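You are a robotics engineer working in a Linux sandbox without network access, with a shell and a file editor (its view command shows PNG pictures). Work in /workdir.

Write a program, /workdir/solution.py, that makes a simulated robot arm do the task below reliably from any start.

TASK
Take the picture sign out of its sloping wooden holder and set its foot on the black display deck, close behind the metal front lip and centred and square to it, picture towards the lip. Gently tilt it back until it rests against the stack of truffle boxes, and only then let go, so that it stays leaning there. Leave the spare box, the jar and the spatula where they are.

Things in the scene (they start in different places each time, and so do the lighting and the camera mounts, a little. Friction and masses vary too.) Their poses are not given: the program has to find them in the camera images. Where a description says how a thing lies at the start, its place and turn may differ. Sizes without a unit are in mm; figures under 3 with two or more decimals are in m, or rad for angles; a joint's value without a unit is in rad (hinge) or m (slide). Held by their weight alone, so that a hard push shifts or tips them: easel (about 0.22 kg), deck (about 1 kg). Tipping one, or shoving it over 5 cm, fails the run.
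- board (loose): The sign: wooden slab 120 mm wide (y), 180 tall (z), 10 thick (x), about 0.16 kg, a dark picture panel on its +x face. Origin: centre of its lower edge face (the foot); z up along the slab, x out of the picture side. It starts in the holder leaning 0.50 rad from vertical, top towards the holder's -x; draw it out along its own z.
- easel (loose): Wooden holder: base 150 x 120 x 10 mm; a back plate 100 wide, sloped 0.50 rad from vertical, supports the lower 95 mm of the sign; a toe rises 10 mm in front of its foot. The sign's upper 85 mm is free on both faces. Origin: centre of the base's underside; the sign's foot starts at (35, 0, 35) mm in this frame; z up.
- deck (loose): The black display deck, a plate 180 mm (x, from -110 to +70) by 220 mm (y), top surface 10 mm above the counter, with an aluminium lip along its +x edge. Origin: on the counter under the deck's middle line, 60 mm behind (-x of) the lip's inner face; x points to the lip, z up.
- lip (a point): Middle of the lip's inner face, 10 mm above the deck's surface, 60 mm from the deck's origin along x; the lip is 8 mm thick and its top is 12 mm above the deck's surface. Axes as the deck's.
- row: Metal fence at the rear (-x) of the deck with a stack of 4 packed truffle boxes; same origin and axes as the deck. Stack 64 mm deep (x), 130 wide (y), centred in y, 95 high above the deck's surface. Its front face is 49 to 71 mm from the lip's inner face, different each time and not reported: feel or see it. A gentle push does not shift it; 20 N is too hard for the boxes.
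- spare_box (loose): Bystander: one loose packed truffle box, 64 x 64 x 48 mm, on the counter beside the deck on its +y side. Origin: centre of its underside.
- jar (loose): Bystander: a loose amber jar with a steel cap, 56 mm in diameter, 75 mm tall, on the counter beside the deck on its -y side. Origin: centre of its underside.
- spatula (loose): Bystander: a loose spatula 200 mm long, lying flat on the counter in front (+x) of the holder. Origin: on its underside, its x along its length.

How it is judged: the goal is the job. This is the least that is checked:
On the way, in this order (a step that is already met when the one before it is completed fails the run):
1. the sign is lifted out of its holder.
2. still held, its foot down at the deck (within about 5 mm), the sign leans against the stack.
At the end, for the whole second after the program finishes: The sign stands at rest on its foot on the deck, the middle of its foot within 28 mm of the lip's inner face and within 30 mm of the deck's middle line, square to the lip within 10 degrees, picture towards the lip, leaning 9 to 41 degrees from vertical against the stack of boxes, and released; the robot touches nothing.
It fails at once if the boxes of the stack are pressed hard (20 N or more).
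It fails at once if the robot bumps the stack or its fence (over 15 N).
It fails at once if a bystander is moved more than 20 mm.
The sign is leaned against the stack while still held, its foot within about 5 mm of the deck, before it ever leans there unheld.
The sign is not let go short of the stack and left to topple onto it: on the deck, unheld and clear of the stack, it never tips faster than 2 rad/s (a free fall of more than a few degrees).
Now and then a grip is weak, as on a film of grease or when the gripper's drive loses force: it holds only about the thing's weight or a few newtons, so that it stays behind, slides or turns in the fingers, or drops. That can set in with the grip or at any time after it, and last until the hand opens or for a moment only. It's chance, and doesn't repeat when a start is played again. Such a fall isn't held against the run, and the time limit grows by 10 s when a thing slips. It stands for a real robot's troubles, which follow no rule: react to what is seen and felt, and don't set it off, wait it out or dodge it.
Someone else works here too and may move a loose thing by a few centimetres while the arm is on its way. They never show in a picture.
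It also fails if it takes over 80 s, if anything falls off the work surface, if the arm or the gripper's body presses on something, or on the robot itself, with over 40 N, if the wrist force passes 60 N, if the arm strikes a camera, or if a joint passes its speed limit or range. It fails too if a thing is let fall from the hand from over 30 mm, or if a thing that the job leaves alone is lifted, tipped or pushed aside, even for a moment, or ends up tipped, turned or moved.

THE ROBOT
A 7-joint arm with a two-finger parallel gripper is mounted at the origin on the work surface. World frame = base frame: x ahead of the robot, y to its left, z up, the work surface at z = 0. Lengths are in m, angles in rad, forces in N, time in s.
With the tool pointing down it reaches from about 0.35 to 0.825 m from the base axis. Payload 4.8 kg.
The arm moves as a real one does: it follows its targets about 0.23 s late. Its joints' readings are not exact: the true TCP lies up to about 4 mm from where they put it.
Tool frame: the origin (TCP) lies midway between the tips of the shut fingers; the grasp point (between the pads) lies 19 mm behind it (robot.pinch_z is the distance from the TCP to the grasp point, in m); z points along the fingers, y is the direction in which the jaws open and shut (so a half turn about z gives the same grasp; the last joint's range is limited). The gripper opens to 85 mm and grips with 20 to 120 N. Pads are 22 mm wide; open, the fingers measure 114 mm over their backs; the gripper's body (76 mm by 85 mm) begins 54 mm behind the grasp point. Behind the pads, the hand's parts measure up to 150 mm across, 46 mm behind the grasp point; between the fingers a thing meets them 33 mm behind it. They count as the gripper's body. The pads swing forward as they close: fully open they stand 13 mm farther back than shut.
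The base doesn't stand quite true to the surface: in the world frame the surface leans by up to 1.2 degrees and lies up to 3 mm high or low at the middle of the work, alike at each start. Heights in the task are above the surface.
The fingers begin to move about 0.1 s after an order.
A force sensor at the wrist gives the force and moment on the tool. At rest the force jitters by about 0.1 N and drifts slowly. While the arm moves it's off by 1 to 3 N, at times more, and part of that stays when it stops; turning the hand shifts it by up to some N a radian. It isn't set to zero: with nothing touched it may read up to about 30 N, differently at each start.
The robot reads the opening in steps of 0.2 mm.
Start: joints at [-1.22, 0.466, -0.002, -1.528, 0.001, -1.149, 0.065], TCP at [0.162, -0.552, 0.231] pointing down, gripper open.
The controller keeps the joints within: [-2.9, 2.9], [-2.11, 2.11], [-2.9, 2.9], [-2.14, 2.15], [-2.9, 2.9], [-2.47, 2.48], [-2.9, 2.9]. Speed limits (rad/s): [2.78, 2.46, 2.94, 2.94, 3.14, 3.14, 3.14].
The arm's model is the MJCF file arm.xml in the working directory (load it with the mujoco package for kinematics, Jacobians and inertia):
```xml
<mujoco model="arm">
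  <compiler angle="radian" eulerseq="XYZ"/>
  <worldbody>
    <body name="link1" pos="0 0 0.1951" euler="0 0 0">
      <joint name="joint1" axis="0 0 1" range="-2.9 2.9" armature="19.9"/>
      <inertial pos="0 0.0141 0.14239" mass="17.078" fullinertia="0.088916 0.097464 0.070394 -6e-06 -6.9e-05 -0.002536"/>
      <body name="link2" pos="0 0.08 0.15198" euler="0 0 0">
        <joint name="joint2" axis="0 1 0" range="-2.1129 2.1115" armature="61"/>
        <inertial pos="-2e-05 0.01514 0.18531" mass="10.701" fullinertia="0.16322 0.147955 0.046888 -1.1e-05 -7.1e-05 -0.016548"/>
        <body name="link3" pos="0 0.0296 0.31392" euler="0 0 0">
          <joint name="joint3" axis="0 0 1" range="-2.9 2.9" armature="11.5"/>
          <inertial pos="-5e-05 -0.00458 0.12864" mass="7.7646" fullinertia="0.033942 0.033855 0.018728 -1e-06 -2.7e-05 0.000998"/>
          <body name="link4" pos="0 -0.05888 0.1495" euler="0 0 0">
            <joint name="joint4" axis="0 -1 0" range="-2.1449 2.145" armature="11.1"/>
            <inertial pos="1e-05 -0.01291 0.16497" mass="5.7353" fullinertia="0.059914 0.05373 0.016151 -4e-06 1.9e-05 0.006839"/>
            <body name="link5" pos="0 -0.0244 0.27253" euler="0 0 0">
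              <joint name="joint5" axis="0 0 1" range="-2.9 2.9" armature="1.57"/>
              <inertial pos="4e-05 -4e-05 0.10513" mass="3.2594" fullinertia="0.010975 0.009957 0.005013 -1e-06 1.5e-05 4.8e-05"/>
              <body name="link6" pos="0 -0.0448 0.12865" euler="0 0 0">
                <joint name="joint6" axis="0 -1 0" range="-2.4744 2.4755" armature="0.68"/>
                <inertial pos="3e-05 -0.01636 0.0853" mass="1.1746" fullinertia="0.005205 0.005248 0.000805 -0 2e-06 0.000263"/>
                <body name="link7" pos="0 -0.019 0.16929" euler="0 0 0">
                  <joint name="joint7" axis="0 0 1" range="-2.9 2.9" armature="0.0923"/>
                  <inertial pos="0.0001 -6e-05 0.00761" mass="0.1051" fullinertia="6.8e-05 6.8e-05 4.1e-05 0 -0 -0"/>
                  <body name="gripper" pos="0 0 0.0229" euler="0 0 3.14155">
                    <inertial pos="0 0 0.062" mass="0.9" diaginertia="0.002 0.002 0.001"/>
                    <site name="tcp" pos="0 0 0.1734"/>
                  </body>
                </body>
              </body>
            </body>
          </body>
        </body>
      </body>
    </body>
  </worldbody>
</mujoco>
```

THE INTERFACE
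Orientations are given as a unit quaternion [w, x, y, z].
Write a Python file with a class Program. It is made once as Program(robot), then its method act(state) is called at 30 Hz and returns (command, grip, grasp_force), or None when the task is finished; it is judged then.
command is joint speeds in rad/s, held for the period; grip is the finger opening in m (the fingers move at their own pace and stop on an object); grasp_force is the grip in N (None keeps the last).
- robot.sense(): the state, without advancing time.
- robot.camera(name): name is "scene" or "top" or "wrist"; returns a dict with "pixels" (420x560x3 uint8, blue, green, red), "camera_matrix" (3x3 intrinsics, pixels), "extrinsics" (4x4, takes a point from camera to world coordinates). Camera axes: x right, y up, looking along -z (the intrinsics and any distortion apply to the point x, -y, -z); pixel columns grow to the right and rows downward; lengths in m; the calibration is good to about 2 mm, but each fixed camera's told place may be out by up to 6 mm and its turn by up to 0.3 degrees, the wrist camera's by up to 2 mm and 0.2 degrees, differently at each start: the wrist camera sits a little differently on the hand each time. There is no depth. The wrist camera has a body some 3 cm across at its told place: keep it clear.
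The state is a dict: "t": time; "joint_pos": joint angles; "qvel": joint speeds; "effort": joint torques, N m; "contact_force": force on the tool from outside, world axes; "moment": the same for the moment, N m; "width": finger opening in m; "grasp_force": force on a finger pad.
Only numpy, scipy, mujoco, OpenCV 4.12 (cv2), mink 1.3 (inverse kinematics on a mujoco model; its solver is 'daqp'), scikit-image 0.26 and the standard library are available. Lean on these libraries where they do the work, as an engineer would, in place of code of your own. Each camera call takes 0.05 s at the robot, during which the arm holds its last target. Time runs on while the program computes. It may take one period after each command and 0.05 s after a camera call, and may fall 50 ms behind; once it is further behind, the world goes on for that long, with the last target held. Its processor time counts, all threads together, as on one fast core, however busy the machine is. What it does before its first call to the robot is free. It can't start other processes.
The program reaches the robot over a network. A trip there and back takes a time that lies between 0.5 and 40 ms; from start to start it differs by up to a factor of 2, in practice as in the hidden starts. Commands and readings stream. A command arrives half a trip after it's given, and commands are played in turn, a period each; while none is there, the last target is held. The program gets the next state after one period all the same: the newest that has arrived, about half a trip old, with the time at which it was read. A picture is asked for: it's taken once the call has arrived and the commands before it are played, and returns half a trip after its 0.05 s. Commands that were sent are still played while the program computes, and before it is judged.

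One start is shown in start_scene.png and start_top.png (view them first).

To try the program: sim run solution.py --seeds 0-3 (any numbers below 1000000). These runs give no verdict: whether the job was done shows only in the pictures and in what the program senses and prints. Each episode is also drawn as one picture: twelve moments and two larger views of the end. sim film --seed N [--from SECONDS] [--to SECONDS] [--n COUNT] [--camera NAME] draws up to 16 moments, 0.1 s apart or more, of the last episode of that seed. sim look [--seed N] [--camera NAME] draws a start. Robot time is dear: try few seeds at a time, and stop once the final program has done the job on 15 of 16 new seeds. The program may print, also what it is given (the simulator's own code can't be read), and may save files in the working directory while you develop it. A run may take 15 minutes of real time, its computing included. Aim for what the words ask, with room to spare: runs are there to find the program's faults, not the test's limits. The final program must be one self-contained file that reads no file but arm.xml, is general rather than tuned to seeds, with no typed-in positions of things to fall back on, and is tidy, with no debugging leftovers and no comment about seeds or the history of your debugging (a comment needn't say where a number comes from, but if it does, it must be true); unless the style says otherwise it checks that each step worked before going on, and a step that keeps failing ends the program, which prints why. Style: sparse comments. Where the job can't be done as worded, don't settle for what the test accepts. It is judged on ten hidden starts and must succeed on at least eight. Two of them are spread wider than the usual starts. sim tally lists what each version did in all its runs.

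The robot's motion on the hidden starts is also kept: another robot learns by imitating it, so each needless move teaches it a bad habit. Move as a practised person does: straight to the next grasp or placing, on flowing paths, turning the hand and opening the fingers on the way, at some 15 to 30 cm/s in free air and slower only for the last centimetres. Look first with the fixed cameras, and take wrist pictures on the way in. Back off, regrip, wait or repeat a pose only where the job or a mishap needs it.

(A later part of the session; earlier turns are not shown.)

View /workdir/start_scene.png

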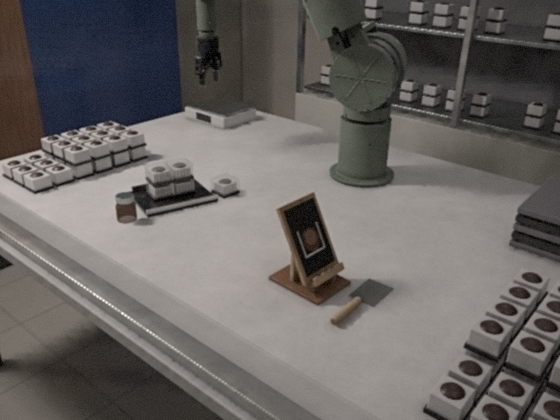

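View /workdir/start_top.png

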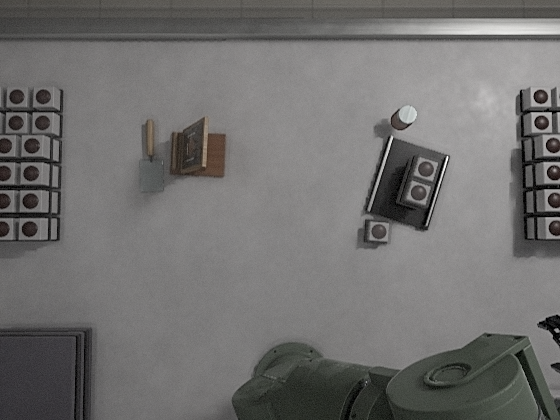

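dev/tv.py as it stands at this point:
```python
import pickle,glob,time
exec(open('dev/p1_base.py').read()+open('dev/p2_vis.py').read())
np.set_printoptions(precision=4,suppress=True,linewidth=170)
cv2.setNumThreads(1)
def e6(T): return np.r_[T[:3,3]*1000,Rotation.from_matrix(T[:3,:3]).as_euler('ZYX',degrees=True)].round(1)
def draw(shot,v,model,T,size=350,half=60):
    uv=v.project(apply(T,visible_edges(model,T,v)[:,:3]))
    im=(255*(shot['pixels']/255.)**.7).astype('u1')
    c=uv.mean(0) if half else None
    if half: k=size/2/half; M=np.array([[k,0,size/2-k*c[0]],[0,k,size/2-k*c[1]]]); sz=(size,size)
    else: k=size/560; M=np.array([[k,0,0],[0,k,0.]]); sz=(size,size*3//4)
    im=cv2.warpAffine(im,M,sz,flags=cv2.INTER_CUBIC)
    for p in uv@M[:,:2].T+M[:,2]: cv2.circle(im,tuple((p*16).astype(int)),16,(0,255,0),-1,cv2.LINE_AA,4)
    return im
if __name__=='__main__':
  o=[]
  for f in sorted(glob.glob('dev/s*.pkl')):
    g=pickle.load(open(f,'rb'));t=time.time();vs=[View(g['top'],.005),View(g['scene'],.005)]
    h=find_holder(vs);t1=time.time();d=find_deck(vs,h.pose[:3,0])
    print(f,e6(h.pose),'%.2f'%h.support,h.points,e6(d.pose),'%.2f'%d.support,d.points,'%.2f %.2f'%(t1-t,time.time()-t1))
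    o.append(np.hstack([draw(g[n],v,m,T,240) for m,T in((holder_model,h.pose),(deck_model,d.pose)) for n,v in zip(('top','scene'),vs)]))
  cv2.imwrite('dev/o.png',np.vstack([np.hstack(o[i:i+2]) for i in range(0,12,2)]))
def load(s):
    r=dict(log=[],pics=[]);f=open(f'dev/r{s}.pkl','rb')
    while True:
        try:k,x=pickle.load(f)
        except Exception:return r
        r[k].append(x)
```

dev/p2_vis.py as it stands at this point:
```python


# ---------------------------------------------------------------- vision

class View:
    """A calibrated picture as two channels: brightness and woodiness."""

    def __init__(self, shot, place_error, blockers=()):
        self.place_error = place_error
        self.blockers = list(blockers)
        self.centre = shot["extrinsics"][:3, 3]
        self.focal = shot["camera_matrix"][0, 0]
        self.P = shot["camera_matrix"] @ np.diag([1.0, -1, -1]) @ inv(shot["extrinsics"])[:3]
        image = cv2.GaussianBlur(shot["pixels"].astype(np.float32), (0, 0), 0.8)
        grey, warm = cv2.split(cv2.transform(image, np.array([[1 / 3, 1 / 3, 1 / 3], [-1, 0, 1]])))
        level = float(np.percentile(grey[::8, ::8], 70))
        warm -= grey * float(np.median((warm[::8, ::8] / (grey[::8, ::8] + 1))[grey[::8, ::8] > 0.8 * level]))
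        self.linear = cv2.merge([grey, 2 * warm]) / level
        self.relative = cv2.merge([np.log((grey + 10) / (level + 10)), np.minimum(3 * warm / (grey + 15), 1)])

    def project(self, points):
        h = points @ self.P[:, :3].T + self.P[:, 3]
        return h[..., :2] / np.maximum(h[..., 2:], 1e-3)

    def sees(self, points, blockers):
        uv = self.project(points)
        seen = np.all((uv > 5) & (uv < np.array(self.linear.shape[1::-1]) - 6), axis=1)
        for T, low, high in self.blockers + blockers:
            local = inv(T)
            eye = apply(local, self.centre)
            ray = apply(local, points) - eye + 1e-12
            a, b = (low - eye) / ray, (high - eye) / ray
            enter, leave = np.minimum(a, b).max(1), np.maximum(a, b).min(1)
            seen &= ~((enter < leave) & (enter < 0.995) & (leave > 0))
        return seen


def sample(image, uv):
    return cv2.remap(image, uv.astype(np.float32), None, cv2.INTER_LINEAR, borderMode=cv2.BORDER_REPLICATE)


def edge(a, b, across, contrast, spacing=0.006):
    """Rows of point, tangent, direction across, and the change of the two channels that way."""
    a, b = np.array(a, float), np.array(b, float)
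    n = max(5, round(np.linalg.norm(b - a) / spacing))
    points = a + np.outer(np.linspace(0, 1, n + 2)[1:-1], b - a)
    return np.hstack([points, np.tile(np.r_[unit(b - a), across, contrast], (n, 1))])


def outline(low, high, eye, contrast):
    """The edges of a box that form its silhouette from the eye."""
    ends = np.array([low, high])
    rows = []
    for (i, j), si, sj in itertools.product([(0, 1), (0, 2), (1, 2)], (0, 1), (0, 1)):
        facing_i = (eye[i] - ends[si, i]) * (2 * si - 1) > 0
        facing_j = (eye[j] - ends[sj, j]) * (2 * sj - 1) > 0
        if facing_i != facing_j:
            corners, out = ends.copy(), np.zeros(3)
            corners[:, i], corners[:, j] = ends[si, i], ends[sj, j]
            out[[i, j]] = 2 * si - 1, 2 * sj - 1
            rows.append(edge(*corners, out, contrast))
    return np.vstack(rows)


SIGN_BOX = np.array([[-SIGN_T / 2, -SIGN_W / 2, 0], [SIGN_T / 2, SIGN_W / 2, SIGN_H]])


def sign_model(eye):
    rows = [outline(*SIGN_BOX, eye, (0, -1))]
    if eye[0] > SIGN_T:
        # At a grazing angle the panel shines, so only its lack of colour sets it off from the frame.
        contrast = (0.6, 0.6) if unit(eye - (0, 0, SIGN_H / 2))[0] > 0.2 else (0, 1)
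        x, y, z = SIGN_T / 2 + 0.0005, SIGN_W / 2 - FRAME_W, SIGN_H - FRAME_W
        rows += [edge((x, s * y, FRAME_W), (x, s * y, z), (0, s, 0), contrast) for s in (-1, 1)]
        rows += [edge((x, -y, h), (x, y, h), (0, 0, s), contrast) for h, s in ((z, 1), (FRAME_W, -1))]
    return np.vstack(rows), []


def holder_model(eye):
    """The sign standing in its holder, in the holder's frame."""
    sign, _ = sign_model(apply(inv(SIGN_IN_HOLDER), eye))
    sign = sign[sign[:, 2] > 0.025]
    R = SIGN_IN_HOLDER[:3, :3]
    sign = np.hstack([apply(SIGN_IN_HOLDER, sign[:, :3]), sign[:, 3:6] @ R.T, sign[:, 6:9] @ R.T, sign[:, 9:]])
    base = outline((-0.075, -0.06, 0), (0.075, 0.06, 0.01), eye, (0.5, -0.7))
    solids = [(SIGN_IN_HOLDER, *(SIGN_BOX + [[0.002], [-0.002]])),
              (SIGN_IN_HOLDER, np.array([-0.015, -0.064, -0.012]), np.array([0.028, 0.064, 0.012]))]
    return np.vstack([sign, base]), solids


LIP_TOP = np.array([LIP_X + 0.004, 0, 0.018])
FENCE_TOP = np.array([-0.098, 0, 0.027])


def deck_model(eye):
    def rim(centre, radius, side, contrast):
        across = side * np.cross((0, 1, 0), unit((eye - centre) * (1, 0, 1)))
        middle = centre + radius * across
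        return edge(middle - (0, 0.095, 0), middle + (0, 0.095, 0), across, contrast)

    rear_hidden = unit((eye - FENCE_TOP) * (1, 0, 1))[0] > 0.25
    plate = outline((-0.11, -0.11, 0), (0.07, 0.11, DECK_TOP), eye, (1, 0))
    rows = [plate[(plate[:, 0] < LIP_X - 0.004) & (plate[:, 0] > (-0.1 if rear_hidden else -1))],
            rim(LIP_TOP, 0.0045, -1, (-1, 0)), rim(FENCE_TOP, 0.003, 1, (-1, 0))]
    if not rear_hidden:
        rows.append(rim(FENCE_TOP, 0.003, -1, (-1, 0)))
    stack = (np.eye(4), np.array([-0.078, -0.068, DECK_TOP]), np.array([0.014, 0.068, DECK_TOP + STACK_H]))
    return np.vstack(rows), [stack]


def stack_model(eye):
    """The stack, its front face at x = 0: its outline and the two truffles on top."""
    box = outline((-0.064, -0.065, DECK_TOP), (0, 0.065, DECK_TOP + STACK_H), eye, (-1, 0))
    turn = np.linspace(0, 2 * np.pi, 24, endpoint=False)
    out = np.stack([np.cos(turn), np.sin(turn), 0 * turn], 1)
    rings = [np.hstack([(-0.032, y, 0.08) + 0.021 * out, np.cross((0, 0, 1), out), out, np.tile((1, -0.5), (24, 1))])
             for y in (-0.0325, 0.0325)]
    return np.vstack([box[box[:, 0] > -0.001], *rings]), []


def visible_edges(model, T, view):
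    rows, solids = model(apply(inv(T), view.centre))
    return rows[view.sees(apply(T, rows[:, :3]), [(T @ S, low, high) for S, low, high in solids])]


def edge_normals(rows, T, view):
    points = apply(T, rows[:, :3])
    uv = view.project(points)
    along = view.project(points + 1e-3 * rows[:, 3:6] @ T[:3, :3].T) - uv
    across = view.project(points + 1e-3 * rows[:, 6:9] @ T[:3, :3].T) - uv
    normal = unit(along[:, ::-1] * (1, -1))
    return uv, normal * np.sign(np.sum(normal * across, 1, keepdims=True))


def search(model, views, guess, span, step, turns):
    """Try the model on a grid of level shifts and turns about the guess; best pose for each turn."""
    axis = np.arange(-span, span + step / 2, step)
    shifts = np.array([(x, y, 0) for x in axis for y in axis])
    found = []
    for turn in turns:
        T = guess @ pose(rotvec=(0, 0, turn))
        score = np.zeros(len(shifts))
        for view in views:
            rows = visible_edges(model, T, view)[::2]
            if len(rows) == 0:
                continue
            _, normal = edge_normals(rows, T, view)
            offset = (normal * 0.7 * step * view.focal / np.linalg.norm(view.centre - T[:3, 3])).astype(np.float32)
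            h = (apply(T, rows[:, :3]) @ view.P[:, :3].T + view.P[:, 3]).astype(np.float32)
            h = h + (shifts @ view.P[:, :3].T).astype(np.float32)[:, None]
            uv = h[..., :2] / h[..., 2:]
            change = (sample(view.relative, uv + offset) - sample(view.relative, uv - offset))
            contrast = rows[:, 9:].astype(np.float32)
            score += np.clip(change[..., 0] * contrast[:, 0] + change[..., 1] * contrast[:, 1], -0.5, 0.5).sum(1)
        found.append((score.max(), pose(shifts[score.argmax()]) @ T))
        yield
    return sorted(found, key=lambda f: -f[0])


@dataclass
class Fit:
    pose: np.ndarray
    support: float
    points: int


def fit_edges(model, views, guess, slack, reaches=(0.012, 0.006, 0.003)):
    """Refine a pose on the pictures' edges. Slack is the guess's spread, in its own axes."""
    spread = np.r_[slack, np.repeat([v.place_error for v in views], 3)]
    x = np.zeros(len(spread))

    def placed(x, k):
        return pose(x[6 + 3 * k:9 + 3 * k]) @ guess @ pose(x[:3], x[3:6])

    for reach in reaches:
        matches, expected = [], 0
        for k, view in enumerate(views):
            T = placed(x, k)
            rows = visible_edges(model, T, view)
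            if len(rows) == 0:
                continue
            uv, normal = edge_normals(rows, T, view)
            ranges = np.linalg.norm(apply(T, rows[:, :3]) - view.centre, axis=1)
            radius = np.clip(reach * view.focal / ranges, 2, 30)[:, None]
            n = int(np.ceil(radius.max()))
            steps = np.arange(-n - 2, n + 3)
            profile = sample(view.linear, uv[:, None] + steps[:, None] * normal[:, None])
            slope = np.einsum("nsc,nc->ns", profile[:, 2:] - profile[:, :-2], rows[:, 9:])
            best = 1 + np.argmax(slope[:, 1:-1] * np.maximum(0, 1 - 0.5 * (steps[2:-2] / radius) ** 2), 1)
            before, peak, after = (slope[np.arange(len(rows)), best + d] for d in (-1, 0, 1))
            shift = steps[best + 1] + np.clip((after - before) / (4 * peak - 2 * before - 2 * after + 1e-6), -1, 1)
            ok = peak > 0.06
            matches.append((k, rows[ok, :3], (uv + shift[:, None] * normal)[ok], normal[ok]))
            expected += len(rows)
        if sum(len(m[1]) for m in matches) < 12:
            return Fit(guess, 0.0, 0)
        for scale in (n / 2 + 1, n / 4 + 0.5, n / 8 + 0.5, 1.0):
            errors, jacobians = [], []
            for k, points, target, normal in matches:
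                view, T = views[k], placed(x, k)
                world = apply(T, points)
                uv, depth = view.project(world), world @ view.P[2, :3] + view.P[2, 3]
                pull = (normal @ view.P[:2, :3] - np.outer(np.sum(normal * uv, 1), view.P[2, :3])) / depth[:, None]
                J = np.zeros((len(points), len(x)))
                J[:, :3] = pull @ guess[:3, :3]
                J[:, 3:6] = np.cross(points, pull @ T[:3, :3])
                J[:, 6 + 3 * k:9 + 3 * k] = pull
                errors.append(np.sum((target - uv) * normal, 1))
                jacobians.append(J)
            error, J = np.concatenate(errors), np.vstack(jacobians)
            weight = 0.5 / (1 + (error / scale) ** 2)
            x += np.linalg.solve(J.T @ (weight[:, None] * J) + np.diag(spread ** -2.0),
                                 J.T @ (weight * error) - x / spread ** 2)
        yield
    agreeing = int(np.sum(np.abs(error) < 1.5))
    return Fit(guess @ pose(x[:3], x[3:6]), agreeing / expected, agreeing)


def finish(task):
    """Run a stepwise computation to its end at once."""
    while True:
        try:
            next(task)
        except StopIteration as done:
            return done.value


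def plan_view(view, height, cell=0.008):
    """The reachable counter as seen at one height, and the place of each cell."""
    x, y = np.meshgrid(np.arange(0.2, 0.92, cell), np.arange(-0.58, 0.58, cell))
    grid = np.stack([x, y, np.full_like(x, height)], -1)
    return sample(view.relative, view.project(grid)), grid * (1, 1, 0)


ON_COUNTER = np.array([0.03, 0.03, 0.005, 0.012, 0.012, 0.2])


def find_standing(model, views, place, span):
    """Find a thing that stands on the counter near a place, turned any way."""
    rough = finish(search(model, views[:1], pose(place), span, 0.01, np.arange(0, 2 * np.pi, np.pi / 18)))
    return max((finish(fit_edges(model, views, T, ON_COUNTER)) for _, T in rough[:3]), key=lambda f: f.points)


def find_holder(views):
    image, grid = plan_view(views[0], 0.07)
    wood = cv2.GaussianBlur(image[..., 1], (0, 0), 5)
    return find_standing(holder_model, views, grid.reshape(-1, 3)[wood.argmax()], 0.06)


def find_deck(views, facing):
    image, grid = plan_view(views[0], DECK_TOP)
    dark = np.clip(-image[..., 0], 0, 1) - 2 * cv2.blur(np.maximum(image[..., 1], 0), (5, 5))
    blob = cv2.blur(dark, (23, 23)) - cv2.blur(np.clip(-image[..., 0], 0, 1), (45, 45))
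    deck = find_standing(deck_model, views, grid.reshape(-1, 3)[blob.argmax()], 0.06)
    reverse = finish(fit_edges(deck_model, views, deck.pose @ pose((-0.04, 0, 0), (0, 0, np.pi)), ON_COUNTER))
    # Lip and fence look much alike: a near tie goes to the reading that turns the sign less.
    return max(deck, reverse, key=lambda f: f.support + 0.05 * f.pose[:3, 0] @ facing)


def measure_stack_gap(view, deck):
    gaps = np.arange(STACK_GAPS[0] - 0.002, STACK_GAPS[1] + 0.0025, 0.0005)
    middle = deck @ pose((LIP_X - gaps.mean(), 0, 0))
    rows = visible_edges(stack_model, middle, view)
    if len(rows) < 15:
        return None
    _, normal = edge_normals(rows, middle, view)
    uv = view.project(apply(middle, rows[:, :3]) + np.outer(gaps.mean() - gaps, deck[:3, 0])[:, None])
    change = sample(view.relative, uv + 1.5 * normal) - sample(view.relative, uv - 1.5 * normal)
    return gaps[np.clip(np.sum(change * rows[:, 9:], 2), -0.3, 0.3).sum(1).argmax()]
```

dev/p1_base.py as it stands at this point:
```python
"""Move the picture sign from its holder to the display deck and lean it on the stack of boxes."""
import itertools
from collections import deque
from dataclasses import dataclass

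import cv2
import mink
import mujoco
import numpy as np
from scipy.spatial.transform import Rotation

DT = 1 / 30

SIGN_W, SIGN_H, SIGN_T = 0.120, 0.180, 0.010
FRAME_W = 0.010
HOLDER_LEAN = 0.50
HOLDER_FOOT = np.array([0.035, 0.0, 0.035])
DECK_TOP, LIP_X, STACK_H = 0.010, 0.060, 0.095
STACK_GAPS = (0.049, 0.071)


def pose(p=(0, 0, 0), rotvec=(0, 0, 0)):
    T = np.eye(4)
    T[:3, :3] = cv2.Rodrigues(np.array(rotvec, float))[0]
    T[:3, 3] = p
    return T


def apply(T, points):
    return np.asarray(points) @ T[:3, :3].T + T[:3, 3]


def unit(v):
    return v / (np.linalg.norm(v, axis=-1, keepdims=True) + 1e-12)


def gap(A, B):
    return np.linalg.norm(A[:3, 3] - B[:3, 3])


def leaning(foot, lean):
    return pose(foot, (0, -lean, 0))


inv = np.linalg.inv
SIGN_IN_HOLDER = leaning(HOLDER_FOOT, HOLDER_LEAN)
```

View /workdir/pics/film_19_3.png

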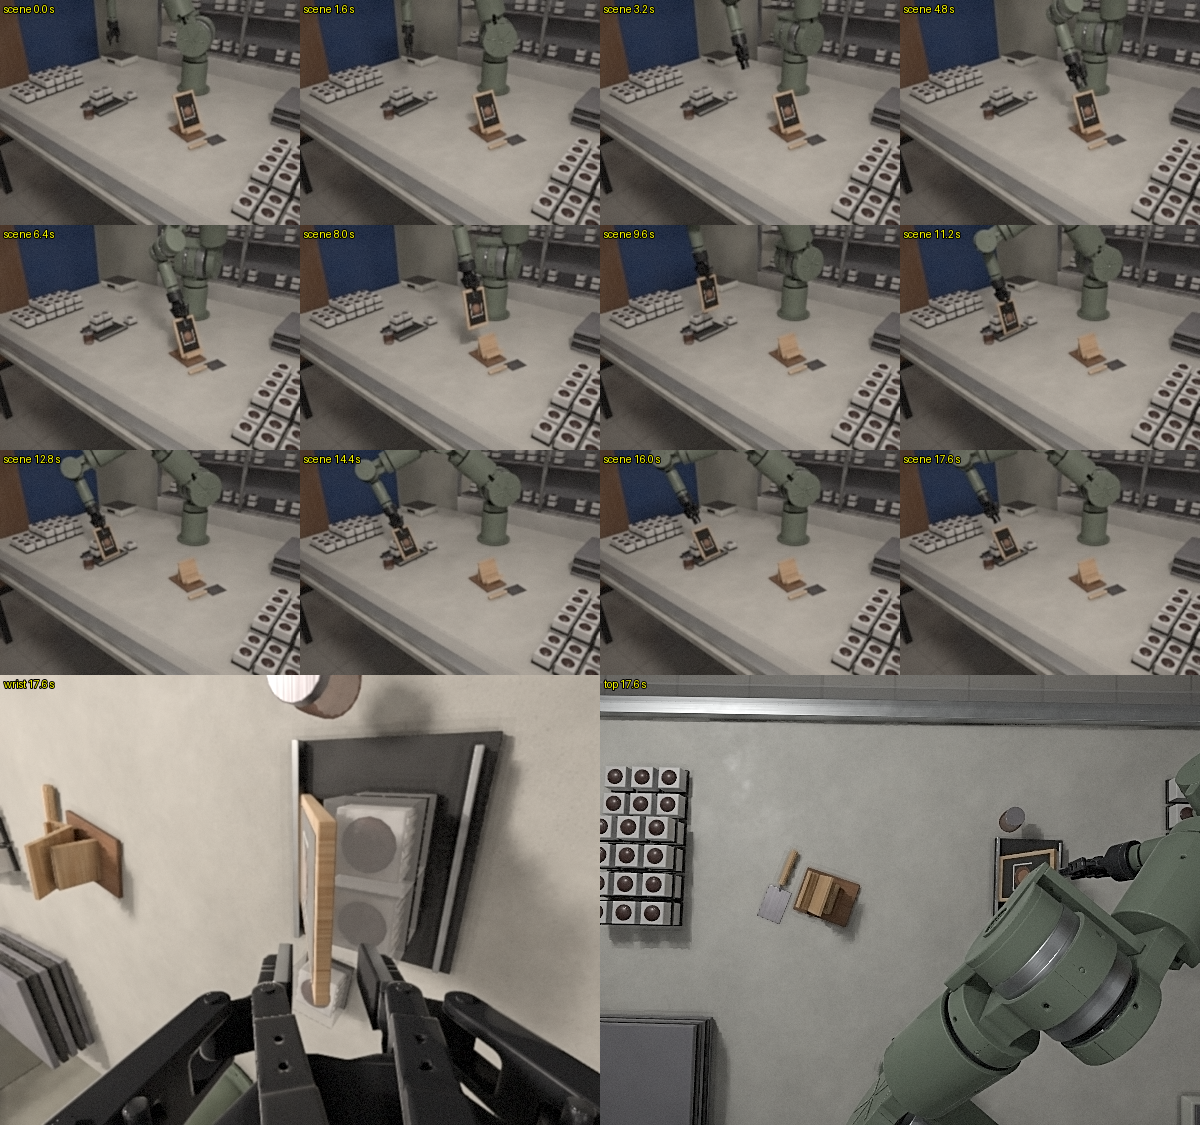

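```bash
cd /workdir; python - <<'E'
p='dev/p2_vis.py';s=open(p).read()
# holder model
a=s.index("    base = outline((-0.075");b=s.index("LIP_TOP =")
s=s[:a]+'''    low, high = np.array([-0.075, -0.06, 0]), np.array([0.075, 0.06, 0.01])
    # Wood in front of wood shows no edge.
    ray = sign[:, :3] - eye
    behind = eye + ray * (high[2] - eye[2]) / ray[:, 2:]
    sign = sign[(sign[:, 10] > 0) | np.any(np.abs(behind[:, :2]) > high[:2] + 0.006, axis=1)]
    solids = [(SIGN_IN_HOLDER, *(SIGN_BOX + [[0.002], [-0.002]])),
              (SIGN_IN_HOLDER, np.array([-0.016, -0.054, 0]), np.array([-0.005, 0.054, 0.097])),
              (SIGN_IN_HOLDER, np.array([-0.015, -0.064, -0.012]), np.array([0.028, 0.064, 0.012]))]
    return np.vstack([sign, outline(low, high, eye, (0.5, -0.7))]), solids


'''+s[b:]
s=s.replace("def deck_model(eye):\n    def rim(centre, radius, side, contrast):","def deck_model(eye, stack_gap=None):\n    def rim(centre, radius, side):")
s=s.replace("edge(middle - (0, 0.095, 0), middle + (0, 0.095, 0), across, contrast)","edge(middle - (0, 0.1, 0), middle + (0, 0.1, 0), across, (-1, 0))").replace(", -1, (-1, 0))",", -1)").replace(", 1, (-1, 0))",", 1)")
a=s.index("    stack = (np.eye(4)");b=s.index("def stack_model")
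s=s[:a]+'''    rows = np.vstack(rows)
    front, rear = LIP_X - STACK_GAPS[0], LIP_X - STACK_GAPS[1] - 0.064
    if stack_gap:
        front, rear = LIP_X - stack_gap, LIP_X - stack_gap - 0.064
    rows = rows[~hidden(eye, rows[:, :3], (rear - 0.003, -0.068, DECK_TOP), (front + 0.003, 0.068, DECK_TOP + STACK_H))]
    if stack_gap:
        stack, _ = stack_model(eye - (front, 0, 0))
        stack[:, 0] += front
        rows = np.vstack([rows, stack])
    return rows, []


'''+s[b:]
a=s.index("            local = inv(T)\n");b=s.index("        return seen")
s=s[:a]+'''            seen &= ~hidden(apply(inv(T), self.centre), apply(inv(T), points), low, high)
'''+s[b:]
s=s.replace("def sample(image",'''def hidden(eye, points, low, high):
    ray = points - eye + 1e-12
    a, b = (low - eye) / ray, (high - eye) / ray
    enter, leave = np.minimum(a, b).max(1), np.maximum(a, b).min(1)
    return (enter < leave) & (enter < 0.995) & (leave > 0)


def sample(image''')
s=s.replace("    points: int\n","    points: int\n    covariance: np.ndarray\n")
s=s.replace('''def fit_edges(model, views, guess, slack, reaches=(0.012, 0.006, 0.003)):
    """Refine a pose on the pictures' edges. Slack is the guess's spread, in its own axes."""
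    spread = np.r_[slack, np.repeat([v.place_error for v in views], 3)]
    x = np.zeros(len(spread))
''','''def spread(*sigmas):
    return np.diag(np.square(sigmas))


def fit_edges(model, views, guess, covariance, reaches=(0.012, 0.006, 0.003)):
    """Refine a pose on the pictures' edges. Covariances are of shift and turn, in the thing's own axes."""
    prior = inv(block_diag(covariance, *(np.eye(3) * v.place_error ** 2 for v in views)))
    x = np.zeros(len(prior))
''')
s=s.replace("Fit(guess, 0.0, 0)","Fit(guess, 0.0, 0, covariance)")
s=s.replace('''            x += np.linalg.solve(J.T @ (weight[:, None] * J) + np.diag(spread ** -2.0),
                                 J.T @ (weight * error) - x / spread ** 2)
''','''            information = J.T @ (weight[:, None] * J) + prior
            x += np.linalg.solve(information, J.T @ (weight * error) - prior @ x)
''').replace("agreeing / expected, agreeing)","agreeing / expected, agreeing, inv(information)[:6, :6])")
s=s.replace("np.array([0.03, 0.03, 0.005, 0.012, 0.012, 0.2])","spread(0.03, 0.03, 0.005, 0.012, 0.012, 0.2)")
open(p,'w').write(s)
p='dev/p1_base.py';s=open(p).read()
s=s.replace("from scipy.spatial","from scipy.linalg import block_diag\nfrom scipy.spatial").replace("from dataclasses import dataclass\n","from dataclasses import dataclass\nfrom functools import partial\n")
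open(p,'w').write(s)
p='dev/tv.py';s=open(p).read()
s=s.replace("d.points,'%.2f %.2f'","d.points,measure_stack_gap(vs[0],d.pose),np.sqrt(np.diag(h.covariance))*1e3,'%.2f %.2f'")
open(p,'w').write(s)
E
OMP_NUM_THREADS=1 python dev/tv.py
```

```text
dev/s0.pkl [702.7 -62.    3.3  94.9   0.3  -0.4] 0.99 394 [593.  308.9   4.7  66.3   0.1  -0. ] 0.93 265 0.0485 [3.7117 3.7777 3.251  4.6042 3.9851 6.8861] 0.10 0.07
dev/s1.pkl [549.3 215.8  -2.6  82.2  -0.1  -0.5] 1.00 387 [ 544.4 -155.7   -4.8  103.8    1.1   -0.9] 0.95 168 0.07100000000000002 [3.7087 3.7035 3.2768 4.4285 3.8207 6.8302] 0.10 0.07
dev/s10.pkl [ 488.5 -228.9   -1.    99.2    0.4   -0.3] 0.97 366 [520.5 105.1  -0.8  71.6   0.4  -0.5] 0.93 257 0.053000000000000005 [3.9514 3.8561 3.3213 5.817  5.019  8.5519] 0.09 0.07
dev/s11.pkl [ 423.4 -107.5   -0.1   71.1   -0.1   -0.5] 1.00 382 [383.3 310.8  -0.6  67.1  -0.1  -0.2] 0.90 257 0.052500000000000005 [4.0292 3.6461 3.3307 4.5486 5.1109 8.2322] 0.09 0.08
dev/s12.pkl [541.2 355.9  -3.2  69.7  -0.6  -0.6] 0.98 379 [ 451.9 -174.9   -2.    73.     1.    -1.5] 0.93 234 0.05450000000000001 [3.7685 3.6028 3.2561 4.0795 4.195  7.2451] 0.10 0.07
dev/s2.pkl [ 550.  -147.    -1.9   67.9    0.1   -0.4] 1.00 389 [488.8 208.1  -1.3  69.5   0.1  -1. ] 0.94 269 0.05700000000000001 [4.0168 3.6302 3.3058 4.6579 4.8582 8.0002] 0.10 0.08
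dev/s3.pkl [475.6 256.9   0.3  71.8   0.3  -0.4] 1.00 386 [ 534.  -261.5   -0.6   89.1    1.1   -1. ] 0.94 167 0.07300000000000002 [3.7816 3.6887 3.2839 4.2322 4.3258 7.9757] 0.09 0.07
dev/s4.pkl [ 551.  -123.6    0.5   72.6   -0.    -0.6] 0.98 378 [531.9 223.8  -0.5  69.   -0.   -0.3] 0.94 269 0.05600000000000001 [3.9826 3.6252 3.2966 4.6274 4.5652 7.8377] 0.09 0.07
dev/s6.pkl [ 514.4 -121.7    0.3   78.9    0.2   -0.3] 0.99 381 [483.7 266.8  -0.3  81.1   0.2  -0.4] 0.94 267 0.06600000000000002 [3.9014 3.6889 3.3064 4.5793 4.7428 7.8573] 0.09 0.07
dev/s7.pkl [543.8 359.2  -1.1  98.4   0.1  -0.4] 0.98 392 [ 511.7 -184.4   -0.1   75.2    1.4   -1. ] 0.94 264 0.06350000000000001 [3.5614 3.8292 3.2653 4.6906 3.0321 5.6216] 0.09 0.07
dev/s8.pkl [ 566.4 -259.9    0.1   80.5    0.1   -0.6] 0.94 369 [506.4 292.1  -2.1  97.3   0.1  -0.5] 0.99 274 0.05750000000000001 [4.0483 3.6863 3.2653 4.5928 5.0515 8.0816] 0.09 0.07
dev/s9.pkl [643.2 213.8  -1.  102.7   0.4  -0.5] 1.00 399 [ 569.4 -103.9   -0.8   96.9    0.7   -0.8] 0.96 266 0.06700000000000002 [3.6041 3.7936 3.2627 4.7487 3.2852 5.9387] 0.09 0.07
```

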